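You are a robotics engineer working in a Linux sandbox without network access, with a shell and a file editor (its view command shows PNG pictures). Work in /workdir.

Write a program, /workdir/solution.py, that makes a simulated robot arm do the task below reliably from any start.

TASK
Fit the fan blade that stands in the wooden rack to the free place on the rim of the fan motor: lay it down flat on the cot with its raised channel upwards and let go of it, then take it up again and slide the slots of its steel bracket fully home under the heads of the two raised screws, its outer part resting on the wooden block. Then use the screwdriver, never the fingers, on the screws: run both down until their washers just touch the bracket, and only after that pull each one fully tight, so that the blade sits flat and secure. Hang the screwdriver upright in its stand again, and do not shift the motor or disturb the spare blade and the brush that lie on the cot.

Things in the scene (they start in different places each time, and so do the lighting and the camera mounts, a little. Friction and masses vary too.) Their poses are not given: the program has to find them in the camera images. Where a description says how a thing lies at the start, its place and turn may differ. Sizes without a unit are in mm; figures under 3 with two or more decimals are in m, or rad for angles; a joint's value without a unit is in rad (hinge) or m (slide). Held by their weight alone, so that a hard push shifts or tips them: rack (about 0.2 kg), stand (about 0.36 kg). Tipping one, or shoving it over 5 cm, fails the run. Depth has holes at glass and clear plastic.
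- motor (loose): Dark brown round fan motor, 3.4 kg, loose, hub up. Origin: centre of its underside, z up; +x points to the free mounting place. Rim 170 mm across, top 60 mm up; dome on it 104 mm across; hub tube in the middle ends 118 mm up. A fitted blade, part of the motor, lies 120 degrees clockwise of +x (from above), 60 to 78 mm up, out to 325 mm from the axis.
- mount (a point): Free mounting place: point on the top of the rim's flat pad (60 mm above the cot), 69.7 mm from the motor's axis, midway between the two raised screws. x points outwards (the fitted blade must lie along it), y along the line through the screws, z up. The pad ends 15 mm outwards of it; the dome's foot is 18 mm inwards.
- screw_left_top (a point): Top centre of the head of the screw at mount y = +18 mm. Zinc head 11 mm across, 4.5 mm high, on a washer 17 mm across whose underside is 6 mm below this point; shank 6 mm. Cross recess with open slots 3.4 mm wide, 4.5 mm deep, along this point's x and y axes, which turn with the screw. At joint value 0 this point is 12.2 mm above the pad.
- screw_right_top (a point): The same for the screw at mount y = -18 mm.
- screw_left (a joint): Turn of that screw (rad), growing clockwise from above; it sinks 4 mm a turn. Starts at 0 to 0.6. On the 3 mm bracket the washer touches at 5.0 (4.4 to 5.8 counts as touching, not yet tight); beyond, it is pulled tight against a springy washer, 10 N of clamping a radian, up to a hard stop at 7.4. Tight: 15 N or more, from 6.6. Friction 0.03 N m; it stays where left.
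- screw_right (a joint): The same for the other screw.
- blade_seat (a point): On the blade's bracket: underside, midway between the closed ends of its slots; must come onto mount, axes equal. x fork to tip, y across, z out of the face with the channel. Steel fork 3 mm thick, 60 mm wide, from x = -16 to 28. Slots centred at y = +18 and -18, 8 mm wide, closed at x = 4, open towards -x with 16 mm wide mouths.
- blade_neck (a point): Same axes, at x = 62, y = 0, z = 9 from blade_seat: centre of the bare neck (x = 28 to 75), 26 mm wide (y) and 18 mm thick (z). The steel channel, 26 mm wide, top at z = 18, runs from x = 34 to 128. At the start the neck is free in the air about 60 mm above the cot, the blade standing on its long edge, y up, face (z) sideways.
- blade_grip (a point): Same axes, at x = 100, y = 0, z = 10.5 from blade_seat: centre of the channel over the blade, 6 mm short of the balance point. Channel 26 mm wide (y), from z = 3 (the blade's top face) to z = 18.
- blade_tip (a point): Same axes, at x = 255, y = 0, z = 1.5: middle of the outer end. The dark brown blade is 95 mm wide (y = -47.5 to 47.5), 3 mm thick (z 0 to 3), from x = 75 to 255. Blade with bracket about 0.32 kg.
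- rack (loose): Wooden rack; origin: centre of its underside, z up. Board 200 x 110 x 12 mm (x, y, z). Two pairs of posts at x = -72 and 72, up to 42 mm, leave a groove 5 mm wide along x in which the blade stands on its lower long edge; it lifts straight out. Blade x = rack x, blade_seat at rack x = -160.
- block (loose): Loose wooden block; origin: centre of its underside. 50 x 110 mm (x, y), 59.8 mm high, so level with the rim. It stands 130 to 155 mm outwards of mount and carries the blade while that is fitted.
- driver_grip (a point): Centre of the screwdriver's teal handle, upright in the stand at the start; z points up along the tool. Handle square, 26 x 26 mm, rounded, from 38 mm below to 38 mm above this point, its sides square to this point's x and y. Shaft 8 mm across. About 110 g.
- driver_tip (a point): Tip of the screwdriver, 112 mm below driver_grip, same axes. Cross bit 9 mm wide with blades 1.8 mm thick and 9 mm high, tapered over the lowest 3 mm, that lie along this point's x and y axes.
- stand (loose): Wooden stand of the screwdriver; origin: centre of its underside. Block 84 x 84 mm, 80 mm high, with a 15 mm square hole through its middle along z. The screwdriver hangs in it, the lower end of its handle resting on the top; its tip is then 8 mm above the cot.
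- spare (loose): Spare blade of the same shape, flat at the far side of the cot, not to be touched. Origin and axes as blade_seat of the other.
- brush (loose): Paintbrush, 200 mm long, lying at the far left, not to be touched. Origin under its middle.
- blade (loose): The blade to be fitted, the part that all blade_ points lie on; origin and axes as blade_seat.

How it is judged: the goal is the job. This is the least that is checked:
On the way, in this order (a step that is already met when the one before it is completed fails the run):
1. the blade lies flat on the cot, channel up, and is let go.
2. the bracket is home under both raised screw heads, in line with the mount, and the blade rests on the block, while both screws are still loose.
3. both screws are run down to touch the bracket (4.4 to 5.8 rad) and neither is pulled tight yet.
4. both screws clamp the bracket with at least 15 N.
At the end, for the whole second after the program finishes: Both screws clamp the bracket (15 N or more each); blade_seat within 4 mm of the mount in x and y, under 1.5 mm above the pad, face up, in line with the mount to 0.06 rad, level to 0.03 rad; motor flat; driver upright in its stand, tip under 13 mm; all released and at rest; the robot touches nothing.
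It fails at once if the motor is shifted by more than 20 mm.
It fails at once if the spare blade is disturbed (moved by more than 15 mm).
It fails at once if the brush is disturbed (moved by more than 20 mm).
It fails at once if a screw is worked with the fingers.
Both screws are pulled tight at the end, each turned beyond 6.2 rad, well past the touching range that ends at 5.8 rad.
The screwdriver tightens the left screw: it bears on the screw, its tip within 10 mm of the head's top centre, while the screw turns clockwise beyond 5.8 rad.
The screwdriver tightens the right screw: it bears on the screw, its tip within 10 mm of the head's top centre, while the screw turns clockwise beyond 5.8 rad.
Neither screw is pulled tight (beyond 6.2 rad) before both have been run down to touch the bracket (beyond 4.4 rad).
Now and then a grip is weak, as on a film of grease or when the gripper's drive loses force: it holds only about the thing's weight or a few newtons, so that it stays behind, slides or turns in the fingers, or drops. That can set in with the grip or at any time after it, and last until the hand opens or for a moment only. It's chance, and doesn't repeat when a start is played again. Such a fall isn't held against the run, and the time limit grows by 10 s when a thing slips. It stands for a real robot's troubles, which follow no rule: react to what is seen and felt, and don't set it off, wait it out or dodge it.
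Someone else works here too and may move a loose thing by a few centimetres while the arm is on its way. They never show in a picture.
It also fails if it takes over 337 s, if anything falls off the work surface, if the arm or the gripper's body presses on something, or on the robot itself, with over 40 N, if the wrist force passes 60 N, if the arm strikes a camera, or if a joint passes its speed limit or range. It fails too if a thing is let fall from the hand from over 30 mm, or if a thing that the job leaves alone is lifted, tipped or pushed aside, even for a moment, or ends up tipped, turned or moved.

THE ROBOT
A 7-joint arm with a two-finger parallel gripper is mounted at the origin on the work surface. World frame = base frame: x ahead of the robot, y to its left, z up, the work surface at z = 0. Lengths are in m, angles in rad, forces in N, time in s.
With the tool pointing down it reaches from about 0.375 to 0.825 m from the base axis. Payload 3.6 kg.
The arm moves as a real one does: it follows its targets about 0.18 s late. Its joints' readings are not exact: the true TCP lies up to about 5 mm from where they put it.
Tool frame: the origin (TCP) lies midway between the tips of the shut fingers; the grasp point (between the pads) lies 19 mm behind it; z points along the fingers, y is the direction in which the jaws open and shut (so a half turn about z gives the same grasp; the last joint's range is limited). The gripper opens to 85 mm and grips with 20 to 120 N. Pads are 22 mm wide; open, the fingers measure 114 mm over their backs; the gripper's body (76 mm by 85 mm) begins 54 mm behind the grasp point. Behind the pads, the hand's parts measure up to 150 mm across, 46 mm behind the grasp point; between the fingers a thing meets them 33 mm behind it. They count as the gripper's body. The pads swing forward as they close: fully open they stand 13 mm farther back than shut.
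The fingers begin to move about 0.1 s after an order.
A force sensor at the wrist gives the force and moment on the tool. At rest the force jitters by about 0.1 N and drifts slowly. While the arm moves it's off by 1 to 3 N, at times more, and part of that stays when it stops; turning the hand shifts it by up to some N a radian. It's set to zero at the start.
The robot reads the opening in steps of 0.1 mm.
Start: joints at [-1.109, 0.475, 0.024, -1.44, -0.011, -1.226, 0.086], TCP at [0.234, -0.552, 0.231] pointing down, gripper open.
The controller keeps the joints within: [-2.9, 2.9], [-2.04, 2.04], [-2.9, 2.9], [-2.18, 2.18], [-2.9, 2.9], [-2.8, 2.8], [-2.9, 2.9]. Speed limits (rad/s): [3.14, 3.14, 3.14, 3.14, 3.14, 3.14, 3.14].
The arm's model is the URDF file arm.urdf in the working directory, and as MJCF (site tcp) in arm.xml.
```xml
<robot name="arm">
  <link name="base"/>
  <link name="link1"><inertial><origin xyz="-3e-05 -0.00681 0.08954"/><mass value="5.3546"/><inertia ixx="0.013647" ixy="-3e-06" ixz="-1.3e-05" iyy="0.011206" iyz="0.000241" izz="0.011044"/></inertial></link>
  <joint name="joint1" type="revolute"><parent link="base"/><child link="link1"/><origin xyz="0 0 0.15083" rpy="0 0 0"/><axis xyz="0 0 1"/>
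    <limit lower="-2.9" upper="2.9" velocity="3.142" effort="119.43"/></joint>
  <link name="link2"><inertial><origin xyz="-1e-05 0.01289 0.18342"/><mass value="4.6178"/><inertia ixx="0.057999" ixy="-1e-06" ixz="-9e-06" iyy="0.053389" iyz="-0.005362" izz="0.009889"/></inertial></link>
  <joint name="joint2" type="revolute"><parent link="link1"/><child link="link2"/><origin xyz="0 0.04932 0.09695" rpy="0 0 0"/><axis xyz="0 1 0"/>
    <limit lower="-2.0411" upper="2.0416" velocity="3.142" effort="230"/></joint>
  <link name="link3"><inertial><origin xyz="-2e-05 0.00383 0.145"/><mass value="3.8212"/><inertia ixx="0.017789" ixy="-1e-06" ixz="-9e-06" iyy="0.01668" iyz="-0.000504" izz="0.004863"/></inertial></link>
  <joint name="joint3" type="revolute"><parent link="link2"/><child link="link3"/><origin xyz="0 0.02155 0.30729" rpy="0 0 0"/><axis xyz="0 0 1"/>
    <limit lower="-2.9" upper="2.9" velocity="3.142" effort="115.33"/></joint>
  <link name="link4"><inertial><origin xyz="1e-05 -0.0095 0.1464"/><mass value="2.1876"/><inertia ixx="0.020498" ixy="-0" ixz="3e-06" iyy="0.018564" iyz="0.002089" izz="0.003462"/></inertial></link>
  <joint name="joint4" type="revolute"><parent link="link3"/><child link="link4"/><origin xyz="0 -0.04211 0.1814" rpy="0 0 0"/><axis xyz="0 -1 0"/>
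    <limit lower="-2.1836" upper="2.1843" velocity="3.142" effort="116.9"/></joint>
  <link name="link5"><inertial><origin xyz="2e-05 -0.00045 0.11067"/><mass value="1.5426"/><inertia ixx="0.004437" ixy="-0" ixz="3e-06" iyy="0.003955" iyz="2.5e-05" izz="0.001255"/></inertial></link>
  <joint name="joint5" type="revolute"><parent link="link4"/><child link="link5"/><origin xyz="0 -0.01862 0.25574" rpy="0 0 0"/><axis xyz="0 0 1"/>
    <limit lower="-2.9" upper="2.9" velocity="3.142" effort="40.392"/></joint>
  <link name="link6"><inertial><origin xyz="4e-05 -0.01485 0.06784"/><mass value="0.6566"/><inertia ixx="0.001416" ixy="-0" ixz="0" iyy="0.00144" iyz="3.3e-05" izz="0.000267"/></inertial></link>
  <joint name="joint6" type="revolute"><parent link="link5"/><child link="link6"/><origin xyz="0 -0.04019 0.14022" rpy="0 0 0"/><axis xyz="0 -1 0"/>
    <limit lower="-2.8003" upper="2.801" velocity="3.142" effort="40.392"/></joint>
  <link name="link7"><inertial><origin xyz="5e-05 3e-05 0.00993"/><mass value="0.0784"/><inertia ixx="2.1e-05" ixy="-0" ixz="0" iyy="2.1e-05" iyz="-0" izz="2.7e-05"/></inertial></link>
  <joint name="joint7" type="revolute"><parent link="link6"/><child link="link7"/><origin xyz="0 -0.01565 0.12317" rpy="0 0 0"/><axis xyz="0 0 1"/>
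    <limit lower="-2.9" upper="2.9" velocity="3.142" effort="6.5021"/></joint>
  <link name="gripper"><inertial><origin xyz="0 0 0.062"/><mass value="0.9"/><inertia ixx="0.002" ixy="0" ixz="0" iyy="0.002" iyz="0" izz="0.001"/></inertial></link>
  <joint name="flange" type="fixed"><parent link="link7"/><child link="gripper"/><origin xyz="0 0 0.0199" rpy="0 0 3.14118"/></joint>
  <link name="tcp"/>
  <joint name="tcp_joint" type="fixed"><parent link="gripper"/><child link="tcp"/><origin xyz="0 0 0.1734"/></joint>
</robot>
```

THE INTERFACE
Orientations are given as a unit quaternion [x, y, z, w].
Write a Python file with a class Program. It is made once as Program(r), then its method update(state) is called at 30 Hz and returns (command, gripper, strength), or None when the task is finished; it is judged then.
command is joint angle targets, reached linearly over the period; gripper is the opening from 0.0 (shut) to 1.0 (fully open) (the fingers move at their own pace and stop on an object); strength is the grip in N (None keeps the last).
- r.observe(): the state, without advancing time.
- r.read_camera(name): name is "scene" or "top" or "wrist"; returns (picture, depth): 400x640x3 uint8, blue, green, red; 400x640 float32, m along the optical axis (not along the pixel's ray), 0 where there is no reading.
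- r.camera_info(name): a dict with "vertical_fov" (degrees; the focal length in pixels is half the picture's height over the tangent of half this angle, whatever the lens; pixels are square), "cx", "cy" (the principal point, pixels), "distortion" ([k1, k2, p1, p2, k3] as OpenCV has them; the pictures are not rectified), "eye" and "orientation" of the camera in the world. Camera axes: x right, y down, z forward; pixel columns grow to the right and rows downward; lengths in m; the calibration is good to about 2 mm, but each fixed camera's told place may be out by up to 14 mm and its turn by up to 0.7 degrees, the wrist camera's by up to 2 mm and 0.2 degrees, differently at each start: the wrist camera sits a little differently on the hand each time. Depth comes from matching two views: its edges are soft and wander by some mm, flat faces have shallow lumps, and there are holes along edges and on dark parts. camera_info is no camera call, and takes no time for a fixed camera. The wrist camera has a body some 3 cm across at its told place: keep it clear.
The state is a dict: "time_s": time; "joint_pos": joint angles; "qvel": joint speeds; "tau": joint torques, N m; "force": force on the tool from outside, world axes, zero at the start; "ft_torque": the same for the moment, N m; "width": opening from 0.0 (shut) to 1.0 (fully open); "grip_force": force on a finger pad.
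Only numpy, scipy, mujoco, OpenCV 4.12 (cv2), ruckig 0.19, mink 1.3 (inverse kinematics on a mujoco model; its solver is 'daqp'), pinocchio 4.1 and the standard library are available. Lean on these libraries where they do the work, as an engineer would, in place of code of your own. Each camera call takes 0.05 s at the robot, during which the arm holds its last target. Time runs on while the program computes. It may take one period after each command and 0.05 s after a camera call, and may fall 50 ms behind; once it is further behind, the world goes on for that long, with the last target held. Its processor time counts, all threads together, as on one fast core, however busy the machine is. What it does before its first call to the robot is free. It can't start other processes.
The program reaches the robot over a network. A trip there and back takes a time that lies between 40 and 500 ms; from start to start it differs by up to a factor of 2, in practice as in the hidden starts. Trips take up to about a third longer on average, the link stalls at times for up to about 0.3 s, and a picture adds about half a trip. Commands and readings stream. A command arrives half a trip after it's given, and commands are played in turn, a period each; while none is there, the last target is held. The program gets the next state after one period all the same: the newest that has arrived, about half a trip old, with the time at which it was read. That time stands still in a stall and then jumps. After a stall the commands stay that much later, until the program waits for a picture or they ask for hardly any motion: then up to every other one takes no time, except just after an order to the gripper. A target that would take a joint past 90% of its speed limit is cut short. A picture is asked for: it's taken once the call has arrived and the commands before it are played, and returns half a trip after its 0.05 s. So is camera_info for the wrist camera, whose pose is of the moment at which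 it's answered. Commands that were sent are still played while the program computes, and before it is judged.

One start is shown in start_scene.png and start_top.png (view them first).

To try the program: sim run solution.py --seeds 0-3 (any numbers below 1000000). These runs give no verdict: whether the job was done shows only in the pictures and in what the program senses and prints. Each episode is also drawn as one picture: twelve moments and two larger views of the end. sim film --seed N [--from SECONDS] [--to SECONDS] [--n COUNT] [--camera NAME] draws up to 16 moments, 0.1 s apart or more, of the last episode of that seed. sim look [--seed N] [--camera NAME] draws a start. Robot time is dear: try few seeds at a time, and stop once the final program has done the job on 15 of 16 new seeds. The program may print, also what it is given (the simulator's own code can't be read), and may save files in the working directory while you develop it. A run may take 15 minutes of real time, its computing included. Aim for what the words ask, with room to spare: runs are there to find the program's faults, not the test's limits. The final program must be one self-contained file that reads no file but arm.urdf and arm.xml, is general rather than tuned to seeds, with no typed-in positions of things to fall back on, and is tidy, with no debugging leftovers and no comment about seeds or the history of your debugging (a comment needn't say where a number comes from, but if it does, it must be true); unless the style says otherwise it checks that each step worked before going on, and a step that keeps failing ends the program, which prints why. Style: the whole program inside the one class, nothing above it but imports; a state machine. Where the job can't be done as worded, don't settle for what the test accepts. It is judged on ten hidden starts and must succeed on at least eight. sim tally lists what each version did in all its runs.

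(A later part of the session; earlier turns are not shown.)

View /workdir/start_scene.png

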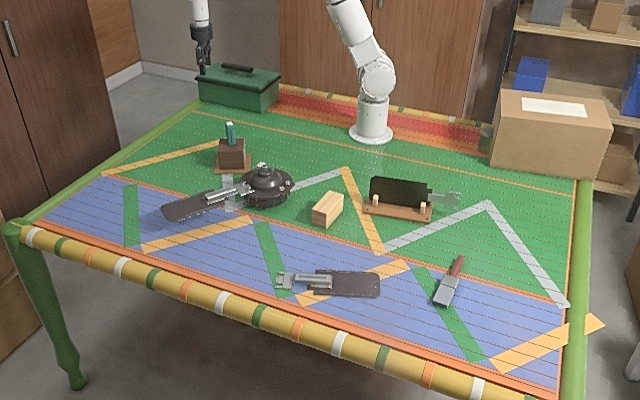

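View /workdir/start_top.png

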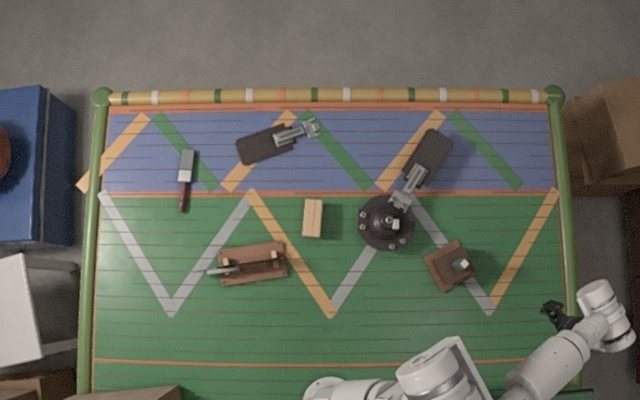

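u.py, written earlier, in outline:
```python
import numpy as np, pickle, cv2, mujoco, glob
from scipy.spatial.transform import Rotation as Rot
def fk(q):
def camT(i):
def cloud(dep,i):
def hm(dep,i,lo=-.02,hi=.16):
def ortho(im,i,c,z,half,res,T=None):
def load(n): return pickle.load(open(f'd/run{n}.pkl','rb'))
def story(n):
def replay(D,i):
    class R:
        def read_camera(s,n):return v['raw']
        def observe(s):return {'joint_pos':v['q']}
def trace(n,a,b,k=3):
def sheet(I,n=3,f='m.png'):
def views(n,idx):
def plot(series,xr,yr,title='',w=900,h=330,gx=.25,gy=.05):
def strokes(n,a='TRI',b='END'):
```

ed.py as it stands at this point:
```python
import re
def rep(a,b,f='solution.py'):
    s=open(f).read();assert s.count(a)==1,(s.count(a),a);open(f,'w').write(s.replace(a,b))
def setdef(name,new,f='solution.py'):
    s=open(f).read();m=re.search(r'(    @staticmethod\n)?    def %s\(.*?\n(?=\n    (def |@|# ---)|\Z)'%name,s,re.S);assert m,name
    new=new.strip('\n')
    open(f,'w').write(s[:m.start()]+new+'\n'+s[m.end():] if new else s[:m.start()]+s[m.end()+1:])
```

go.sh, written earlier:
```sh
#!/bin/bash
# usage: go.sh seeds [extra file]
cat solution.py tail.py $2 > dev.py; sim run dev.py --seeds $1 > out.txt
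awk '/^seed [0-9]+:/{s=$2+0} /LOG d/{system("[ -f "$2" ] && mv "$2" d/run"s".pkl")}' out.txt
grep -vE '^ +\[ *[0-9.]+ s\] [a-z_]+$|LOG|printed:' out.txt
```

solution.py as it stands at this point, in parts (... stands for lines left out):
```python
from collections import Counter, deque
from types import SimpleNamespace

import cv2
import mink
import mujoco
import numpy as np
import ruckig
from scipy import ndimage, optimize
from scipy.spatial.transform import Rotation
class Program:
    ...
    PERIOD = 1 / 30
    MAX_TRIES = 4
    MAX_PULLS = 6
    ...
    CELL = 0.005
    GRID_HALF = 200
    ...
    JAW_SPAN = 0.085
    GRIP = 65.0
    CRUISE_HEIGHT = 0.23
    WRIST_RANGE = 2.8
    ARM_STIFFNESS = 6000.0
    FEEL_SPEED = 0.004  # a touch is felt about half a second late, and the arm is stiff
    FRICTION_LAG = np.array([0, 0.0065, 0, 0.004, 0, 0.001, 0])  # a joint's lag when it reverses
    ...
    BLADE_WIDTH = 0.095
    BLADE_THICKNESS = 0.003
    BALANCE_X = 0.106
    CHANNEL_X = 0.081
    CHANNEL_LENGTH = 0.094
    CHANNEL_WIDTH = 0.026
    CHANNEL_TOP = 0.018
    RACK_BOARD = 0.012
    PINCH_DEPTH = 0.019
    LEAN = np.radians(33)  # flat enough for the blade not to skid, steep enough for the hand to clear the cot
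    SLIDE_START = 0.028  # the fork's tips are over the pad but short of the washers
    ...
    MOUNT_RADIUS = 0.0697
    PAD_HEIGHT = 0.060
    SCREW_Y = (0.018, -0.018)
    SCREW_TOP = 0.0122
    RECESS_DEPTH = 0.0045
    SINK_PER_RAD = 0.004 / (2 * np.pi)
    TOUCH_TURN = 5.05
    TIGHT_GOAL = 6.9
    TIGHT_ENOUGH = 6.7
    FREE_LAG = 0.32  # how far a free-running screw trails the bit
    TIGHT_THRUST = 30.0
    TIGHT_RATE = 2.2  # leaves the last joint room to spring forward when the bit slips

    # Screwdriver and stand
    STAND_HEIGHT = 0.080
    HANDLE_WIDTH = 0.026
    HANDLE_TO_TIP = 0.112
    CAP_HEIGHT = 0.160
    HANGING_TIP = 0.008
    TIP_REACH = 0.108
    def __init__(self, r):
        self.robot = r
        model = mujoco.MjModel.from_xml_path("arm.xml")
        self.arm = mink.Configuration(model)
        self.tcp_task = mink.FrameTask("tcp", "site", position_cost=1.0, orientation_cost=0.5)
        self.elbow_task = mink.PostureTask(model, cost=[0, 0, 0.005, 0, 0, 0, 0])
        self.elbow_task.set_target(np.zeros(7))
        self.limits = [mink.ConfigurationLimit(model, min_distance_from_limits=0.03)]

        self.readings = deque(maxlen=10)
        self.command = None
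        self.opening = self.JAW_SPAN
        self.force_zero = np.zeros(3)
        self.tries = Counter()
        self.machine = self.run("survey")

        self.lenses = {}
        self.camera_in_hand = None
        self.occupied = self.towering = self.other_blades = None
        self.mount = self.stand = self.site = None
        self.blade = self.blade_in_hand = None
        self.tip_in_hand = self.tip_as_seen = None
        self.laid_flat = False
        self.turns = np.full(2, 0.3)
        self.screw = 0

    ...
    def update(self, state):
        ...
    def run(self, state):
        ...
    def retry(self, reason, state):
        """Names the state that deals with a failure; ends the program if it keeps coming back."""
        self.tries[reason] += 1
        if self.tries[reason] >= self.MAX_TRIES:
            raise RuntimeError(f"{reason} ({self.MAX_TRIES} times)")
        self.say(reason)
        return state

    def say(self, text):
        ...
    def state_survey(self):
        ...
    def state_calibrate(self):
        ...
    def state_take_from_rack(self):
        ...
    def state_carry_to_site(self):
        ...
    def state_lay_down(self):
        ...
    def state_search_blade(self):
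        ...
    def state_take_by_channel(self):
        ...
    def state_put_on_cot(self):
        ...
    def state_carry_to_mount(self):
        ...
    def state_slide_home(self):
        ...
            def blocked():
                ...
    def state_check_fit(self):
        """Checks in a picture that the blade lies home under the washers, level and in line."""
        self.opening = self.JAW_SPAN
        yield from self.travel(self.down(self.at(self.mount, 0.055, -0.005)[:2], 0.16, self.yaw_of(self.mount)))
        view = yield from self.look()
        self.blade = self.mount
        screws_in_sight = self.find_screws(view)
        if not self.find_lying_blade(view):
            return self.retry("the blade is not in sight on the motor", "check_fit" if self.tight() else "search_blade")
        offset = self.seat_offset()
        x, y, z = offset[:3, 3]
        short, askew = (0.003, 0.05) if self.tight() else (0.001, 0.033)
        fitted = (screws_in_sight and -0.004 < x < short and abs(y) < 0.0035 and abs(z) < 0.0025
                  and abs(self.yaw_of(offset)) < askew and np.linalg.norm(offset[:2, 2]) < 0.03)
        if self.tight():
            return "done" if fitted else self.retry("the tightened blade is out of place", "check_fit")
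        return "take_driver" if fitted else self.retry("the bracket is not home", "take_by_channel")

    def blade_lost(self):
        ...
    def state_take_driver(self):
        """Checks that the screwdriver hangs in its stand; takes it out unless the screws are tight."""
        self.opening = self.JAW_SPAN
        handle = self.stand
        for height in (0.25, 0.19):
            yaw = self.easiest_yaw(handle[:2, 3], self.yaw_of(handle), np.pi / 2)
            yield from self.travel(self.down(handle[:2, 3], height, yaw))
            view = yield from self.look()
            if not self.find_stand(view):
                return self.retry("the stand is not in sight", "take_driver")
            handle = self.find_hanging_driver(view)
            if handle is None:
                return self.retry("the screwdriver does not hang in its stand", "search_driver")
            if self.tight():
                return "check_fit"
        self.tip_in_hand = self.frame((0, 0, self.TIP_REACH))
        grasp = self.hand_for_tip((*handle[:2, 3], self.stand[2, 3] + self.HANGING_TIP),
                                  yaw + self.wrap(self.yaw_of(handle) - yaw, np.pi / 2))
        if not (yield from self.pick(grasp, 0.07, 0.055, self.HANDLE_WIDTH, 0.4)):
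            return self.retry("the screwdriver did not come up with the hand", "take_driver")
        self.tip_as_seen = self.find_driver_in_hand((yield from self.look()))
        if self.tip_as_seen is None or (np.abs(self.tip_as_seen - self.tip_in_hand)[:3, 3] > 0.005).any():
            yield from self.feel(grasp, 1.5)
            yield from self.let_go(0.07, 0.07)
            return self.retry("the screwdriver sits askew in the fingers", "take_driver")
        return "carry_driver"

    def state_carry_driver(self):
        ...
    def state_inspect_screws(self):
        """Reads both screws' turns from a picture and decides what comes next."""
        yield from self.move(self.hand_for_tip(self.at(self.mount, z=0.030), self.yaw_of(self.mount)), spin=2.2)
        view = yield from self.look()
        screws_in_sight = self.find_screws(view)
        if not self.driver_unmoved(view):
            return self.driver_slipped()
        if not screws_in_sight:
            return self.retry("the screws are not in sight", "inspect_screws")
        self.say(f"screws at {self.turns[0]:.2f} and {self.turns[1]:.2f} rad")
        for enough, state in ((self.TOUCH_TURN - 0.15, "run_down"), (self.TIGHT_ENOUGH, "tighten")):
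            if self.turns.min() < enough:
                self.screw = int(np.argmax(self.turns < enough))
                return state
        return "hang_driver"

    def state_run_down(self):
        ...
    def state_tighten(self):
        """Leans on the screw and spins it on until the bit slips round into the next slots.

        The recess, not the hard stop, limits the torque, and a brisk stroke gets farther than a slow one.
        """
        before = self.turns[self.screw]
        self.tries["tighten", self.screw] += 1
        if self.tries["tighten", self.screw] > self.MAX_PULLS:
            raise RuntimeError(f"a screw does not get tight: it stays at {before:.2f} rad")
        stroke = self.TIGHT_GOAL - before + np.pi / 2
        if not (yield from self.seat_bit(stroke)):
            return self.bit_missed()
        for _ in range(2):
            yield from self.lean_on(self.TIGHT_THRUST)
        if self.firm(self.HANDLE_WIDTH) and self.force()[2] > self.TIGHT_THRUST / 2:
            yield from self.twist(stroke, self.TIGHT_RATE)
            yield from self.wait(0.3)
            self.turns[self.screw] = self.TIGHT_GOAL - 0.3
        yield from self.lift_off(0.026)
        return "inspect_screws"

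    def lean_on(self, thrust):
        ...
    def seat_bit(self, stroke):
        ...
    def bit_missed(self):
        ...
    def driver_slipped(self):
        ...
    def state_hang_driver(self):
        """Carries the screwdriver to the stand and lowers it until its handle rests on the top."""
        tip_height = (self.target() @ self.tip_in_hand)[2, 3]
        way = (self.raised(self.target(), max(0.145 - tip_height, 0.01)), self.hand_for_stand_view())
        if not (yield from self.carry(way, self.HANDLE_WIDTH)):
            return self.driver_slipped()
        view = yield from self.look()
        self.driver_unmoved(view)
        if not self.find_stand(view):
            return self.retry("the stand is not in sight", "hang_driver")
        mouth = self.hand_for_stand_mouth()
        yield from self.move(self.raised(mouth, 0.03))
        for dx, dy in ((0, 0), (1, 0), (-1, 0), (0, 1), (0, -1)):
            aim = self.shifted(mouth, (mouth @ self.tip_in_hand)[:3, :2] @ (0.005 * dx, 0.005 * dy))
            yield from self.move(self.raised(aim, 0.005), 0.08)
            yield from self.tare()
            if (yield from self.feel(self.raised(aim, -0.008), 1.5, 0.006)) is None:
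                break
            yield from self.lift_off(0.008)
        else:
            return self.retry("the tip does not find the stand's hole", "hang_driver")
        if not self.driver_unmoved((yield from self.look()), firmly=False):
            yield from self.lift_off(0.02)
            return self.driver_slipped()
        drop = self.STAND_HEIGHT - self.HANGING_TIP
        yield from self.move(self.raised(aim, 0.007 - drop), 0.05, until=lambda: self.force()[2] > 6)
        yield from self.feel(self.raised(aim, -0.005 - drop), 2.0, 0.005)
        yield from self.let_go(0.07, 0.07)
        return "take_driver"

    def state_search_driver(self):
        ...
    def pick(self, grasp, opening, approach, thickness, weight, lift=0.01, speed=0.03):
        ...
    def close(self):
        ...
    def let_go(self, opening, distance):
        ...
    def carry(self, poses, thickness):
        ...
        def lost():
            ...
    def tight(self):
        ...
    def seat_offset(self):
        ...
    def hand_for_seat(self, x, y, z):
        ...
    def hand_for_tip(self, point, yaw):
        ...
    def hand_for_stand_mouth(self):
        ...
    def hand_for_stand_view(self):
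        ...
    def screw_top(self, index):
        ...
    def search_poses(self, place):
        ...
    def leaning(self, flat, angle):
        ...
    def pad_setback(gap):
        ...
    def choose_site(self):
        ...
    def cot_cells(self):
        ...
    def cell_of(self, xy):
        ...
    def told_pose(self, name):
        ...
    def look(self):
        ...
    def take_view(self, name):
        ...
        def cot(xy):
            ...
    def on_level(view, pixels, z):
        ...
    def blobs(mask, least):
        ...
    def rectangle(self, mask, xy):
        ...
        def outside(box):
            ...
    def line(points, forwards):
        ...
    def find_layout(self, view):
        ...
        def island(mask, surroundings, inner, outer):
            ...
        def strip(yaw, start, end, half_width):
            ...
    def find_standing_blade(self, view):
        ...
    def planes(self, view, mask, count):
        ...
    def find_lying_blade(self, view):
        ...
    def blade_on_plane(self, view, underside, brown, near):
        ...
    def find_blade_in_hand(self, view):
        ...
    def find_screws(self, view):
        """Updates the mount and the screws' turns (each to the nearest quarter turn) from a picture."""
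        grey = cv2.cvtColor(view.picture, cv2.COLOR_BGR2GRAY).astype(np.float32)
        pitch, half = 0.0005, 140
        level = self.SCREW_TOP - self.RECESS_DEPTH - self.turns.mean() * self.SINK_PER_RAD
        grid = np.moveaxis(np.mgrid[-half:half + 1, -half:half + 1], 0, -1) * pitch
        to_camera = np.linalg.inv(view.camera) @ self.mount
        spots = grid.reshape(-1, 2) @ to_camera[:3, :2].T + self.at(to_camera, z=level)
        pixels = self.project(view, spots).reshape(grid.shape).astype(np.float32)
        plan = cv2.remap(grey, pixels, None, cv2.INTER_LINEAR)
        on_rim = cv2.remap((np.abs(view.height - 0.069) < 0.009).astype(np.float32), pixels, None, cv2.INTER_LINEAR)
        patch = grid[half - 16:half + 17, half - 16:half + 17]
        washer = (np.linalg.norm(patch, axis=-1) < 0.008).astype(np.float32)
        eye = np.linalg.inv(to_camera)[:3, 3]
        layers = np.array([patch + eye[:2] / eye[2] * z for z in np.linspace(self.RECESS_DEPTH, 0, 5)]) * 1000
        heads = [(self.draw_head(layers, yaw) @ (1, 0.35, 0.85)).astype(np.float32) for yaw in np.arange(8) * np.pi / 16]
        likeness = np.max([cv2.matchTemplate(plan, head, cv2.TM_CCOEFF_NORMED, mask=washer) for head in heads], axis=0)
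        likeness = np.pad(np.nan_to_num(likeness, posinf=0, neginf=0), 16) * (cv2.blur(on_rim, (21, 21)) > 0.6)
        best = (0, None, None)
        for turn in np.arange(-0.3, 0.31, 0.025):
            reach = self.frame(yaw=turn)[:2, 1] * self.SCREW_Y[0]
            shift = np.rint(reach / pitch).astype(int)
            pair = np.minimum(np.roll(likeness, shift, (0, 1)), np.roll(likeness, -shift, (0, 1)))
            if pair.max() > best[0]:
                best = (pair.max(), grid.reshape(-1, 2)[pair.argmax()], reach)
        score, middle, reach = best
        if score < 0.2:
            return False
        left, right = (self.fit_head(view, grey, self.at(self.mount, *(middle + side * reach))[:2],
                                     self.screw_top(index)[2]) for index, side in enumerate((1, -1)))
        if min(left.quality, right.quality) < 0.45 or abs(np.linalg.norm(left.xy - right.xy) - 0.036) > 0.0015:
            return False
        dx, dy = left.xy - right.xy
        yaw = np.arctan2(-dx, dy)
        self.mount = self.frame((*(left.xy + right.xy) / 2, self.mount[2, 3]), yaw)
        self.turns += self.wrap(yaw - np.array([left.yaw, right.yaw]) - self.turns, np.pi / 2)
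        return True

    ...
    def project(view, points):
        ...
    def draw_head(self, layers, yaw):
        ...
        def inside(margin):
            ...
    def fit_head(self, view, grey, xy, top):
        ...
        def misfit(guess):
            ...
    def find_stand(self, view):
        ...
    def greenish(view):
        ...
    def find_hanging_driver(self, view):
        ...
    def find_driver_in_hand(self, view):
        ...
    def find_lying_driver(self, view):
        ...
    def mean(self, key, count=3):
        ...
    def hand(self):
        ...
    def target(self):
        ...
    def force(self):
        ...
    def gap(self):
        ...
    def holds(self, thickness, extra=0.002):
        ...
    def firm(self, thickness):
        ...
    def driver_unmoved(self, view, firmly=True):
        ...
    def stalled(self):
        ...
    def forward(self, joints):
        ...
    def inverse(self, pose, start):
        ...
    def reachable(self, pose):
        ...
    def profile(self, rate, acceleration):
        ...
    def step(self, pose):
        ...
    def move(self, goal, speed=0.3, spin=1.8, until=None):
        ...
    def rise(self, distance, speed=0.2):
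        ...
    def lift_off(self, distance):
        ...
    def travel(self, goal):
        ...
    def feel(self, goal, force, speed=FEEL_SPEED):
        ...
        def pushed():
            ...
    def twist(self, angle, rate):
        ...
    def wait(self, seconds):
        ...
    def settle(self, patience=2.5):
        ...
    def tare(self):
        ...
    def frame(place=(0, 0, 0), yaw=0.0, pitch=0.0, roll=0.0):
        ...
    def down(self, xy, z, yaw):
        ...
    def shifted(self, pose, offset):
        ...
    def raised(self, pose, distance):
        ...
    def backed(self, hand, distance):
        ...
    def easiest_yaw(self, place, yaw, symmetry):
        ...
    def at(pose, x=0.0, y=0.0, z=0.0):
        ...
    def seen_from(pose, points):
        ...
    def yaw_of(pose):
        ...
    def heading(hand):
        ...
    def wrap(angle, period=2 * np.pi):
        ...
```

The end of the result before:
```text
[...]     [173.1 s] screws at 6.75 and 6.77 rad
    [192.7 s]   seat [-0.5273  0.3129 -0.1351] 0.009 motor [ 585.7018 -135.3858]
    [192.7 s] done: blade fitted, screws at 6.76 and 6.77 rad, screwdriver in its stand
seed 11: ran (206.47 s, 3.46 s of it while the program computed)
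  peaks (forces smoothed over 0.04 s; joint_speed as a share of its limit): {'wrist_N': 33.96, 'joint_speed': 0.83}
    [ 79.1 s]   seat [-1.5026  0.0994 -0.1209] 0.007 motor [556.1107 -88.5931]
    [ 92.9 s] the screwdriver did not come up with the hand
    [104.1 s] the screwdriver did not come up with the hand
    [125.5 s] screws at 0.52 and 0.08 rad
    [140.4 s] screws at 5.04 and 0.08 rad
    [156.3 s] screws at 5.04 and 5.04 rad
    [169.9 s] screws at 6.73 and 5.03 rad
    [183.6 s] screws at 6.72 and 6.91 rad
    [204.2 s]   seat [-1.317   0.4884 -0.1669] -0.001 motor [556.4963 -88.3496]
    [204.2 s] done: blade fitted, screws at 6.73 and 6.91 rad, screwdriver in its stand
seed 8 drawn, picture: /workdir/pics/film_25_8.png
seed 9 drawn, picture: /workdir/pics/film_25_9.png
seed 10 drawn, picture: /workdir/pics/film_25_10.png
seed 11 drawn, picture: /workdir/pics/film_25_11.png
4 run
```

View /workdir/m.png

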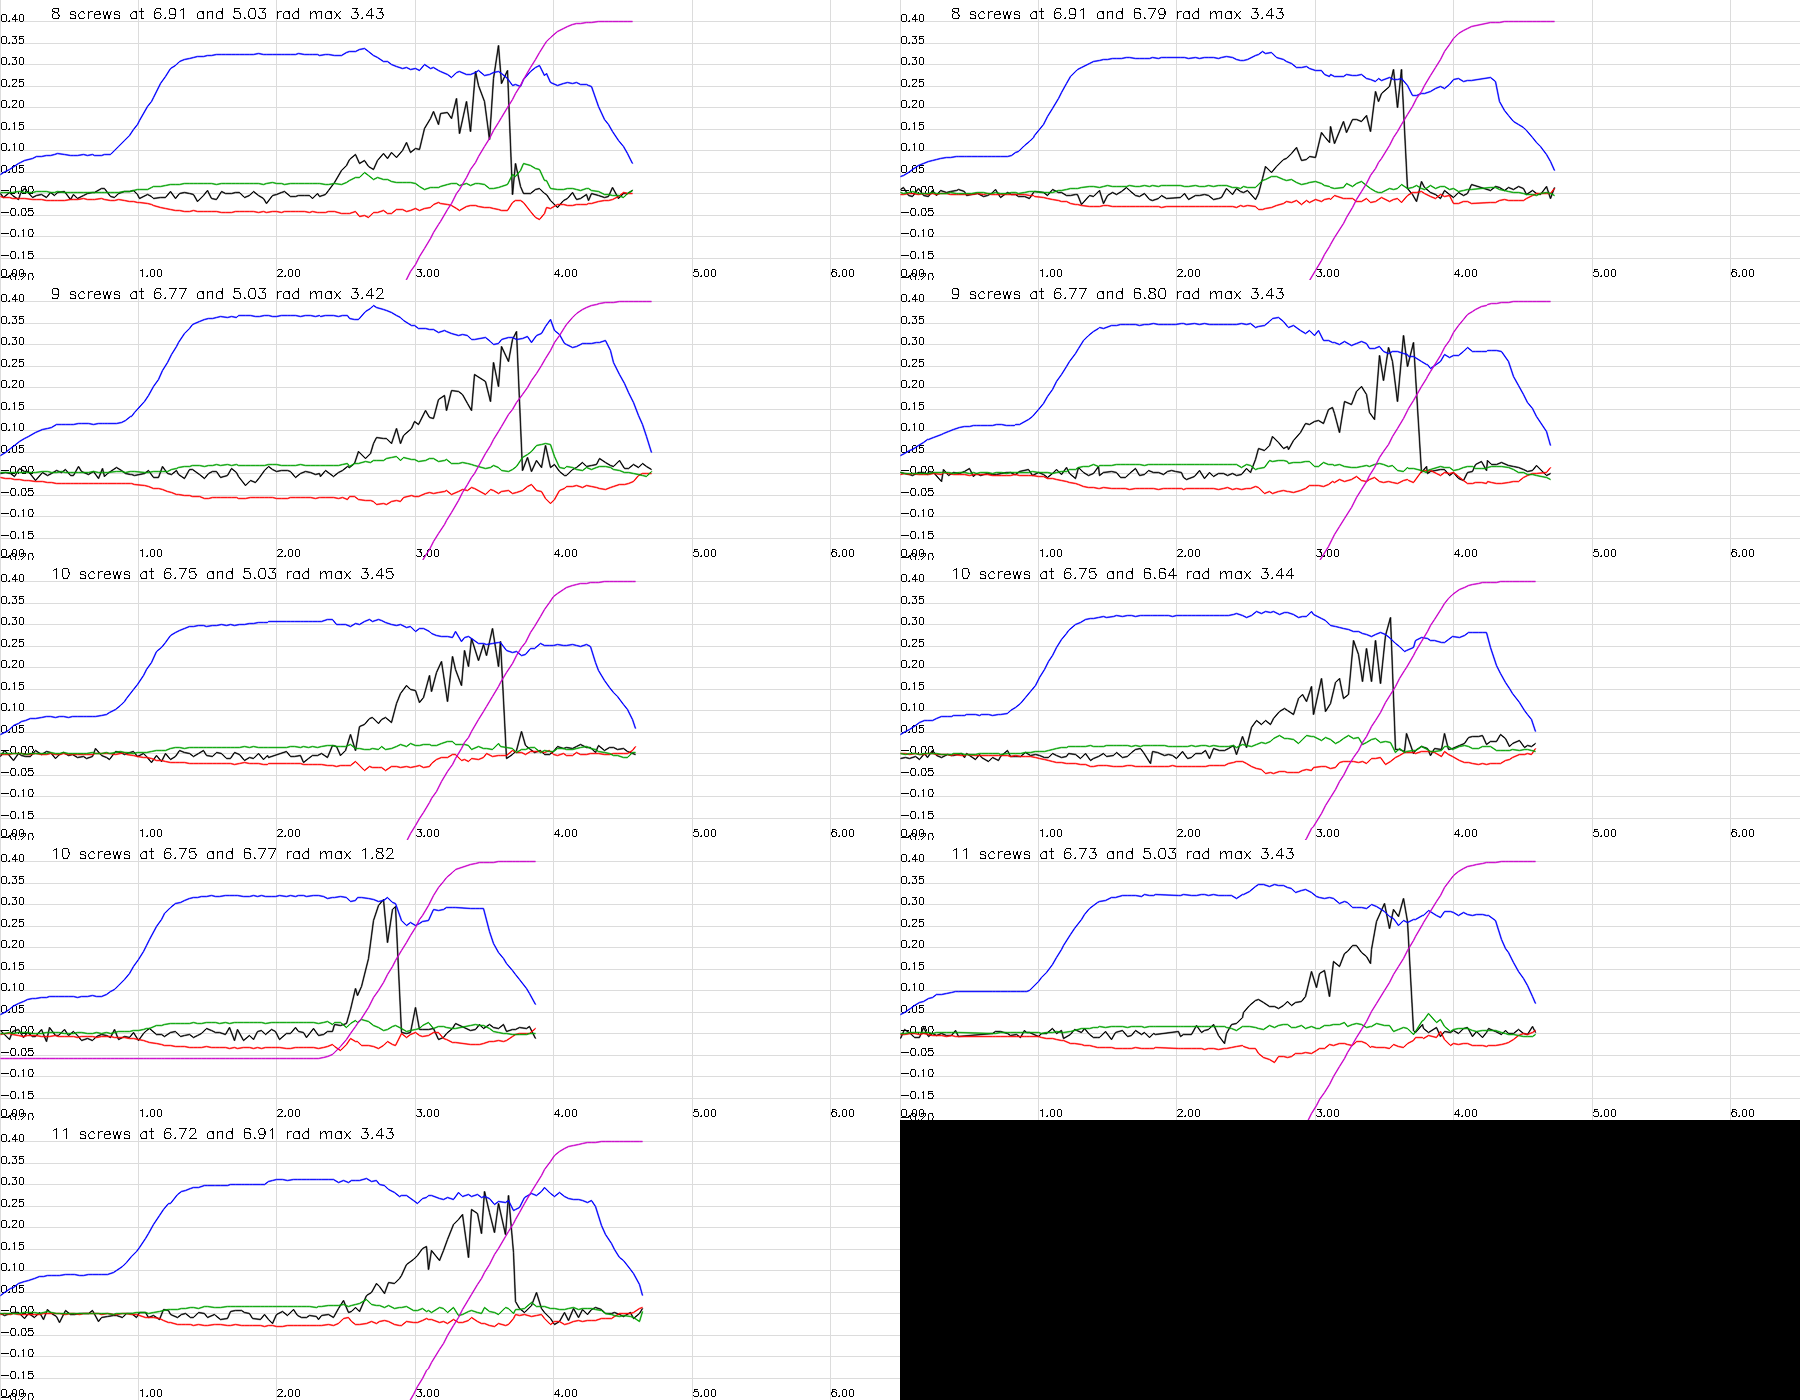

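```bash
cd /workdir; python3 -c "
from u import *
trace(9,85,96,12);print();trace(11,86,104,12)"; sim film --seed 11 --from 29.5 --to 37 --n 16 --camera wrist
```

```text
85.72 [ 502.8 -320.9  187.9] [ 502.8 -320.9  190. ] q7 0.395 0.395 [-0.1  0.6 -0.2] [-0.01  0.    0.01] 85.1 0
86.12 [ 503.1 -320.5  169.3] [ 502.9 -321.   189.1] q7 0.402 0.395 [0.4 0.5 0.2] [-0.   -0.01  0.01] 70.9 0
86.53 [ 503.1 -320.5  169.3] [ 502.8 -320.9  170.6] q7 0.402 0.402 [-0.3  0.4 -0. ] [-0.01  0.01  0.02] 70.0 0
86.90 [ 503.1 -320.5  169.3] [ 503.  -320.8  169.4] q7 0.402 0.402 [-0.1  0.5 -0. ] [ 0.01 -0.01 -0.  ] 70.0 0
87.32 [ 503.1 -320.5  164.6] [ 503.2 -320.4  169.3] q7 0.402 0.402 [-0.2  0.6 -0.1] [ 0.   -0.01  0.  ] 70.0 0
87.72 [ 503.1 -320.5  152.7] [ 503.2 -320.4  166.7] q7 0.402 0.402 [-0.   0.5 -0.1] [-0.01 -0.01 -0.01] 70.0 0
88.12 [ 503.1 -320.5  140.8] [ 503.2 -320.4  155.8] q7 0.402 0.402 [-0.3  0.6 -0.2] [ 0.   -0.    0.01] 70.0 0
88.52 [ 503.1 -320.5  129. ] [ 503.2 -320.4  144.1] q7 0.402 0.402 [0.2 0.5 0.1] [-0.01 -0.    0.01] 70.0 0
88.92 [ 503.1 -320.5  117.1] [ 503.2 -320.4  131.9] q7 0.402 0.402 [-0.2  0.5  0. ] [-0.01 -0.01  0.02] 70.0 0
89.31 [ 503.1 -320.5  114.3] [ 503.2 -320.4  120.6] q7 0.402 0.402 [-0.2  0.3  0.1] [-0.02  0.01  0.01] 70.0 0
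89.72 [ 503.1 -320.5  114.3] [ 503.2 -320.4  114.5] q7 0.402 0.402 [-0.1  0.7 -0. ] [-0.   -0.01 -0.  ] 70.0 0
90.12 [ 503.1 -320.5  114.3] [ 503.2 -320.4  114.3] q7 0.402 0.402 [-0.2  0.6 -0.1] [-0.01 -0.    0.  ] 61.9 0
90.52 [ 503.1 -320.5  114.3] [ 503.3 -320.7  114.5] q7 0.402 0.401 [0.  0.6 4.5] [ 0.04 -0.04 -0.01] 25.3 65
90.92 [ 504.8 -321.4  121. ] [ 503.3 -320.7  114.5] q7 0.402 0.401 [-0.2  0.6  3.6] [ 0.03 -0.03  0.  ] 25.3 65
91.32 [ 503.1 -320.5  124.3] [ 502.8 -320.4  115.6] q7 0.402 0.402 [-0.4  0.4 -1.3] [-0.02 -0.   -0.02] 25.3 64
91.71 [ 503.1 -320.5  124.3] [ 503.  -320.5  123.5] q7 0.402 0.402 [-0.3  0.6 -1.5] [-0.02 -0.01 -0.01] 25.7 14
92.12 [ 503.1 -320.5  123.3] [ 503.1 -320.5  124.3] q7 0.402 0.402 [-0.2  0.5 -1.6] [ 0.   -0.01  0.03] 25.8 13
92.53 [ 503.1 -320.5  121.7] [ 503.1 -320.5  124.3] q7 0.402 0.402 [-0.3  0.5 -1.5] [-0.02 -0.01  0.01] 25.8 13
92.89 [ 503.1 -320.5  120.1] [ 504.2 -321.1  124.3] q7 0.402 0.402 [-0.4  0.3 -1.7] [ 0.01  0.01 -0.  ] 25.8 13
93.33 [ 503.1 -320.5  118.5] [ 503.4 -320.7  121.2] q7 0.402 0.402 [-0.4  0.3 -1.4] [0.   0.01 0.01] 25.8 13
93.72 [ 503.1 -320.5  116.9] [ 503.2 -320.4  118.9] q7 0.402 0.402 [-0.2  0.3 -1.2] [0.01 0.01 0.  ] 25.8 13
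94.12 [ 503.1 -320.5  115.3] [ 503.2 -320.5  117.4] q7 0.402 0.402 [-0.3  0.5 -1.4] [-0.   -0.01 -0.  ] 25.8 13
94.52 [ 503.1 -320.5  114.3] [ 503.2 -320.5  115.8] q7 0.402 0.402 [-0.3  0.5 -1.4] [ 0.   -0.01  0.01] 25.8 13
94.92 [ 503.1 -320.5  114.3] [ 503.1 -320.6  114.4] q7 0.402 0.402 [-0.4  0.6 -1. ] [ 0.01 -0.01  0.02] 25.8 13
95.33 [ 503.1 -320.5  114.3] [ 503.1 -320.6  114.4] q7 0.402 0.402 [-0.3  0.5 -0.5] [0.01 0.   0.  ] 25.8 13
95.72 [ 503.1 -320.5  114.3] [ 503.1 -320.6  114.4] q7 0.402 0.402 [-0.2  0.5 -0.1] [-0.   -0.01  0.01] 56.2 0

86.02 [ 414.7 -403.2  190. ] [ 415.3 -402.6  190. ] q7 0.860 0.860 [-0.8  0.2  0.2] [-0.01  0.   -0.01] 85.1 0
86.87 [ 414.8 -403.3  177.7] [ 414.8 -403.1  190. ] q7 0.868 0.860 [-0.7  0.3  0.3] [-0.01  0.01  0.01] 85.1 0
87.26 [ 414.9 -403.5  168.3] [ 414.9 -403.2  180.2] q7 0.875 0.867 [-0.5  0.4  0.3] [-0.   -0.01 -0.  ] 70.0 0
87.66 [ 414.9 -403.5  168.3] [ 415.  -403.3  168.6] q7 0.875 0.875 [-0.8  0.1  0.2] [ 0.01 -0.01 -0.01] 70.0 0
88.07 [ 414.9 -403.5  161.6] [ 415.  -403.3  168.3] q7 0.875 0.875 [-0.9 -0.   0.2] [-0.   -0.   -0.01] 70.0 0
88.47 [ 414.9 -403.5  149.7] [ 414.9 -403.4  162.4] q7 0.875 0.875 [-1.2 -0.1 -0.1] [-0.02 -0.01 -0.  ] 70.0 0
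88.87 [ 414.9 -403.5  137.8] [ 414.9 -403.4  150.7] q7 0.875 0.875 [-0.9  0.1 -0.2] [-0.01  0.   -0.01] 70.0 0
89.26 [ 414.9 -403.5  126. ] [ 414.9 -403.4  139.1] q7 0.875 0.875 [-0.6  0.2  0.4] [-0.   -0.01 -0.02] 70.0 0
89.65 [ 414.9 -403.5  114.2] [ 414.8 -403.5  127.5] q7 0.875 0.875 [-1.1 -0.1 -0.2] [-0.   -0.01 -0.01] 70.0 0
90.06 [ 414.9 -403.5  113.3] [ 414.8 -403.5  115.6] q7 0.875 0.875 [-1.1  0.3  0.2] [-0.01 -0.01 -0.02] 70.0 0
90.47 [ 414.9 -403.5  113.3] [ 414.8 -403.6  113.4] q7 0.875 0.875 [-0.8  0.3  0.4] [ 0.   -0.01  0.  ] 70.0 0
90.86 [ 414.9 -403.5  113.3] [ 414.8 -403.6  113.4] q7 0.875 0.875 [-0.9  0.1  0.3] [-0.02 -0.01  0.01] 33.2 0
91.26 [ 414.9 -403.5  113.3] [ 415.6 -404.3  113.4] q7 0.875 0.875 [-1.  -0.1  0.5] [-0.04 -0.02 -0.02] 25.8 4
91.66 [ 414.9 -403.5  113.3] [ 415.6 -404.3  113.4] q7 0.875 0.875 [-0.8  0.1  0.3] [-0.02  0.   -0.01] 25.8 3
92.06 [ 414.9 -403.5  113.3] [ 415.6 -404.3  113.4] q7 0.875 0.875 [-0.9  0.2  0.3] [-0.   -0.01 -0.01] 57.5 0
92.46 [ 414.9 -403.5  138.2] [ 415.5 -404.3  113.1] q7 0.875 0.875 [-0.8  0.2  0.4] [-0.01  0.   -0.  ] 70.0 0
92.86 [ 414.9 -403.5  168.4] [ 412.7 -402.6  130.5] q7 0.875 0.875 [-1.  -0.  -0.1] [-0.02 -0.01 -0.01] 70.0 0
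93.24 [ 414.6 -403.7  212.4] [ 414.3 -403.7  166.6] q7 0.858 0.875 [-0.7  0.5 -0. ] [-0.    0.01 -0.01] 74.6 0
93.67 [ 414.4 -403.8  250. ] [ 414.7 -403.6  206.9] q7 0.843 0.860 [-0.8  0.  -0.5] [ 0.   -0.   -0.02] 85.1 0
94.07 [ 414.4 -403.8  250. ] [ 414.6 -403.5  248.2] q7 0.843 0.844 [-0.9  0.2  0.9] [-0.02  0.01 -0.01] 85.1 0
94.46 [ 414.4 -403.8  250. ] [ 414.6 -403.5  249.8] q7 0.843 0.843 [-0.9  0.2  0.2] [ 0. -0.  0.] 85.1 0
95.32 [ 414.6 -403.9  242.7] [ 414.3 -403.9  250. ] q7 0.658 0.843 [-0.7  0.2  0.3] [-0.01  0.   -0.01] 85.1 0
95.72 [ 415.3 -404.1  216.5] [ 416.  -405.2  248.1] q7 -0.011 0.668 [-0.7  0.1  0.4] [-0.01  0.   -0.01] 85.1 0
96.11 [ 415.9 -404.2  193.3] [ 416.6 -405.7  225.2] q7 -0.601 0.063 [ 0.6  0.1 -0.3] [ 0.02 -0.01  0.02] 85.1 0
96.52 [ 415.9 -404.2  190. ] [ 417.1 -406.2  200.9] q7 -0.686 -0.551 [1.  0.5 0.1] [0. 0. 0.] 85.1 0
96.91 [ 415.9 -404.2  190. ] [ 416.3 -405.5  192.9] q7 -0.686 -0.684 [1.5 0.7 0.2] [-0.  0.  0.] 85.1 0
97.32 [ 415.9 -404.2  190. ] [ 415.8 -404.6  190.2] q7 -0.686 -0.686 [1.3 0.5 0.1] [ 0.01  0.01 -0.01] 85.1 0
98.11 [ 415.9 -404.   169.3] [ 416.1 -404.2  190. ] q7 -0.671 -0.686 [1.3 0.3 0.3] [-0.    0.01 -0.  ] 80.5 0
98.52 [ 415.9 -404.   168.3] [ 415.7 -403.9  171.5] q7 -0.671 -0.673 [1.4 0.6 0.4] [ 0.   -0.    0.01] 70.0 0
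98.91 [ 415.9 -404.   168.3] [ 416.  -403.9  168.4] q7 -0.671 -0.671 [1.5 0.6 0.4] [-0.    0.02 -0.  ] 70.0 0
99.30 [ 415.9 -404.   157.7] [ 416.  -403.9  168.2] q7 -0.671 -0.671 [1.3 0.7 0.3] [ 0. -0.  0.] 70.0 0
99.69 [ 415.9 -404.   145.8] [ 416.  -403.8  159.1] q7 -0.671 -0.671 [1.1 0.4 0.4] [0.01 0.   0.01] 70.0 0
100.12 [ 415.9 -404.   133.9] [ 416.  -403.8  146.5] q7 -0.671 -0.671 [ 1.   0.3 -0.1] [ 0.   -0.01  0.01] 70.0 0
100.52 [ 415.9 -404.   125. ] [ 416.  -403.8  136.5] q7 -0.671 -0.671 [1.2 0.4 0.5] [ 0.    0.01 -0.  ] 70.0 0
100.91 [ 415.9 -404.   113.6] [ 416.  -403.8  128.1] q7 -0.671 -0.671 [1.1 0.5 0.2] [-0.    0.    0.01] 70.0 0
101.31 [ 415.9 -404.   113.3] [ 416.  -403.8  116.4] q7 -0.671 -0.671 [1.5 0.8 0.1] [-0.   -0.01 -0.  ] 70.0 0
101.72 [ 415.9 -404.   113.3] [ 416.  -403.8  113.4] q7 -0.671 -0.671 [1.4 0.6 0.3] [ 0.01 -0.01  0.  ] 70.0 0
102.11 [ 415.9 -404.   113.3] [ 416.  -403.8  113.3] q7 -0.671 -0.671 [1.4 0.6 0.2] [-0.   -0.01  0.  ] 38.3 0
102.51 [ 415.9 -404.   113.3] [ 416.4 -404.3  113.4] q7 -0.671 -0.670 [1.5 0.6 0.1] [ 0.02 -0.    0.01] 25.7 24
102.91 [ 415.9 -404.   113.3] [ 416.4 -404.3  113.4] q7 -0.671 -0.670 [1.3 0.5 0.3] [-0.02  0.01  0.  ] 25.7 22
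103.28 [ 415.9 -404.   113.3] [ 416.3 -404.4  113.4] q7 -0.671 -0.670 [1.3 0.7 0.4] [-0. -0.  0.] 48.8 0
103.71 [ 415.9 -404.   138.2] [ 416.3 -404.4  113.4] q7 -0.671 -0.670 [1.4 0.7 0.4] [ 0.   -0.01  0.01] 70.0 0
picture: /workdir/pics/part_11_11.png
```

View /workdir/pics/part_11_11.png

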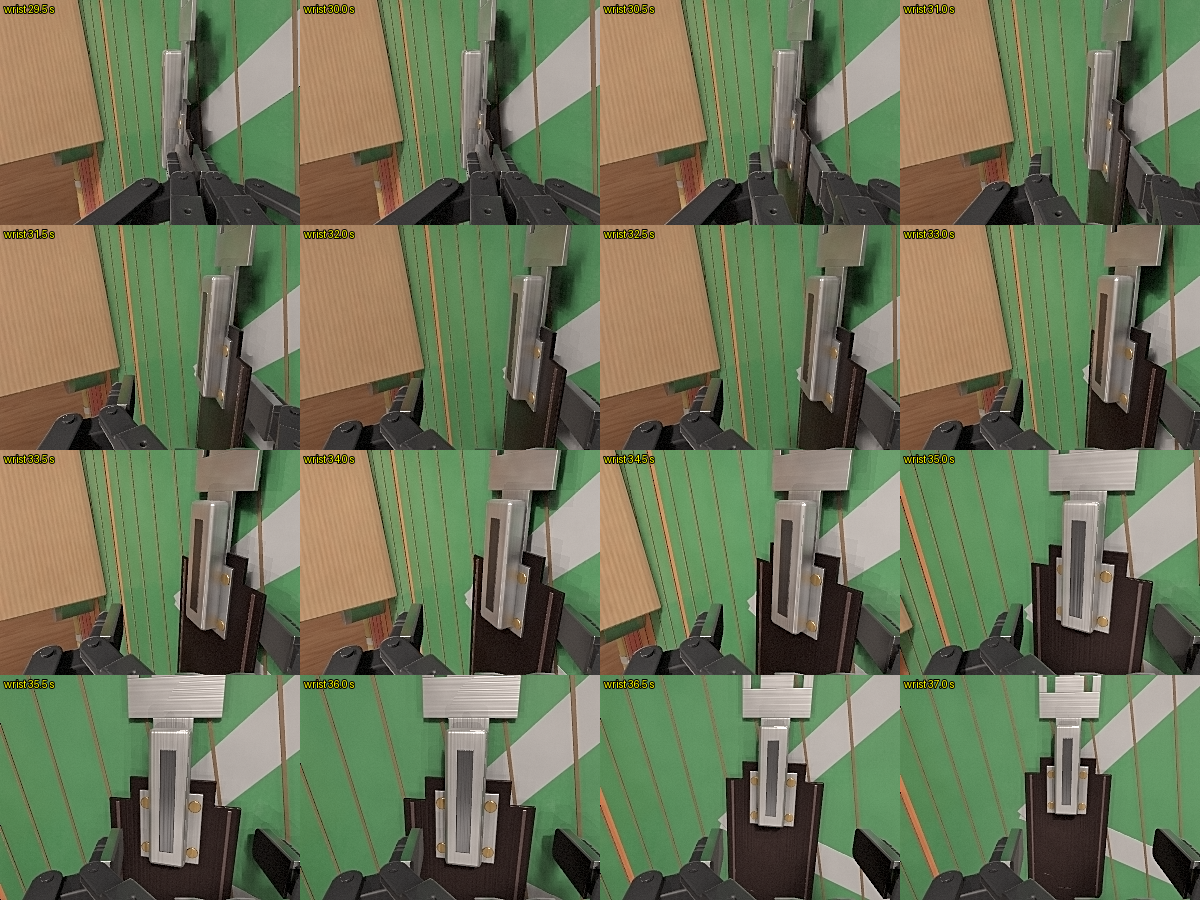

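```bash
cd /workdir; python3 - <<'E'
from ed import *
rep("""            yield from self.twist(stroke, self.TIGHT_RATE)
            yield from self.wait(0.3)
            self.turns[self.screw] = self.TIGHT_GOAL - 0.3
""","""            torques = []
            for _ in chain(self.twist(stroke, self.TIGHT_RATE), self.settle(0.7)):
                torques.append(self.mean("ft_torque")[2])
                yield
            # The picture gives the turn only up to quarter turns; the torque tells which quarter it is.
            pulled = (max(torques) - torques[-1] - 0.04) / self.TORQUE_PER_RAD
            self.turns[self.screw] = np.clip(self.TOUCH_TURN + pulled, before, self.TIGHT_GOAL)
""")
rep("from types import","from itertools import chain\nfrom types import")
rep("    TIGHT_THRUST =","    TORQUE_PER_RAD = 0.13\n    TIGHT_THRUST =")
rep("max(torques) - torques[-1] - 0.04","max(torques) - min(torques[0], torques[-1]) - 0.04")
setdef('tight','')
s=open('solution.py').read().replace('self.tight()','self.tight');open('solution.py','w').write(s)
rep("self.laid_flat = False","self.laid_flat = self.tight = False")
rep('''                return state
        return "hang_driver"''','''                return state
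        self.tight = True
        return "hang_driver"''')
rep("0.0005, 140","0.0005, 170")
rep('''        if not self.find_stand(view):
            return self.retry("the stand is not in sight", "hang_driver")
''','''        if not self.find_stand(view):
            yield from self.move(self.target() @ self.frame((-0.04, 0, -0.10)))
            if not self.find_stand((yield from self.look())):
                return self.retry("the stand is not in sight", "hang_driver")
''')
E
cat > inj.py <<'E'
P1=Program
class Program(P1):
    def say(s,t):
        super().say(t)
        if t.isidentifier():s.cur=(t,len(s.L))
    def update(s,st):
        if not hasattr(s,'plan') and s.lenses:s.plan=list(PLAN);s.act=None
        a=getattr(s,'act',None)
        if a and a[0]=='weak':
            if s.opening>0:s.act=None
            else:st=dict(st,grip_force=12.)
        if a and a[0]=='block':
            if s.opening>0:s.act=None
            else:st=dict(st,force=st['force']+5*s.mount[:3,0])
        o=super().update(st)
        if getattr(s,'plan',0) and s.cur[0]==s.plan[0][0] and (len(s.L)-s.cur[1])/30>=s.plan[0][1]:
            s.act=list(s.plan.pop(0)[2:]);P1.say(s,f'INJECT {s.act}')
        a=getattr(s,'act',None)
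        if o and a and a[0]=='open':
            a[1]-=1;o=(o[0],a[2]/85,o[2])
            if a[1]==0:s.act=None
        return o
E
cp inj.py x2.py; echo "PLAN=[('carry_to_site',2.3,'open',15,30),('slide_home',13,'block'),('run_down',7.5,'weak')]" >> x2.py; ./go.sh 12 x2.py
cp inj.py x2.py; echo "PLAN=[('carry_to_mount',1.9,'open',15,45),('carry_driver',1.45,'open',15,45)]" >> x2.py; ./go.sh 13-14 x2.py
```

```text
seed 12: ran (183.42 s, 3.55 s of it while the program computed)
  peaks (forces smoothed over 0.04 s; joint_speed as a share of its limit): {'wrist_N': 12.62, 'joint_speed': 0.57}
    [ 25.2 s] INJECT ['open', 15, 30]
    [ 25.6 s] the blade slipped out of the fingers
    [ 45.9 s] the blade has shifted in the fingers
    [ 62.1 s] INJECT ['block']
    [ 68.5 s]   seat [25.3349 -0.2996 -0.0966] -0.006 motor [562.4746 -70.656 ]
    [ 68.5 s] the bracket is not home
    [ 74.7 s]   seat [25.6575 -1.1425 -0.2112] -0.001 motor [562.4746 -70.656 ]
    [106.6 s]   seat [25.898  -0.161  -0.1029] -0.015 motor [562.6429 -70.5039]
    [106.6 s] the bracket is not home
    [112.8 s]   seat [26.0653 -1.5183 -0.2256] -0.002 motor [562.6429 -70.5039]
    [144.1 s]   seat [24.9697  0.0137 -0.0979] -0.006 motor [562.5088 -70.4957]
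    [144.1 s] the bracket is not home
    [150.0 s]   seat [25.4939 -0.9296 -0.2156] 0.001 motor [562.5088 -70.4957]
    [181.2 s]   seat [25.8671  0.0977 -0.0975] -0.015 motor [562.5485 -70.5077]
    [181.2 s] gave up in check_fit: the bracket is not home (4 times)
seed 12 drawn, picture: /workdir/pics/film_26_12.png
1 run
seed 13: ran (177.87 s, 1.97 s of it while the program computed)
  peaks (forces smoothed over 0.04 s; joint_speed as a share of its limit): {'wrist_N': 12.19, 'joint_speed': 0.58}
    [ 46.4 s] INJECT ['open', 15, 45]
    [ 46.8 s] the blade slipped out of the fingers
    [ 85.9 s]   seat [-1.5925  0.6445 -0.004 ] -0.004 motor [599.2146 -76.9856]
    [ 98.2 s] the screwdriver did not come up with the hand
    [110.9 s] the screwdriver sits askew in the fingers
    [120.5 s] the screwdriver did not come up with the hand
    [131.2 s] INJECT ['open', 15, 45]
    [131.6 s] the screwdriver fell
    [162.6 s] the stand is not in sight
    [167.3 s] the stand is not in sight
    [171.7 s] the stand is not in sight
    [176.0 s] gave up in hang_driver: the stand is not in sight (4 times)
seed 14: ran (156.27 s, 2.14 s of it while the program computed)
  peaks (forces smoothed over 0.04 s; joint_speed as a share of its limit): {'wrist_N': 17.26, 'joint_speed': 0.7}
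    [ 43.5 s] the blade did not come up with the hand
    [ 54.7 s] INJECT ['open', 15, 45]
    [ 55.1 s] the blade slipped out of the fingers
    [ 92.4 s]   seat [-0.8656 -0.4397  0.0715] -0.014 motor [ 563.6151 -149.2138]
    [105.9 s] INJECT ['open', 15, 45]
    [106.3 s] the screwdriver fell
    [139.6 s] the stand is not in sight
    [145.2 s] the stand is not in sight
    [149.5 s] the stand is not in sight
    [154.5 s] gave up in hang_driver: the stand is not in sight (4 times)
seed 13 drawn, picture: /workdir/pics/film_28_13.png
seed 14 drawn, picture: /workdir/pics/film_28_14.png
2 run
```

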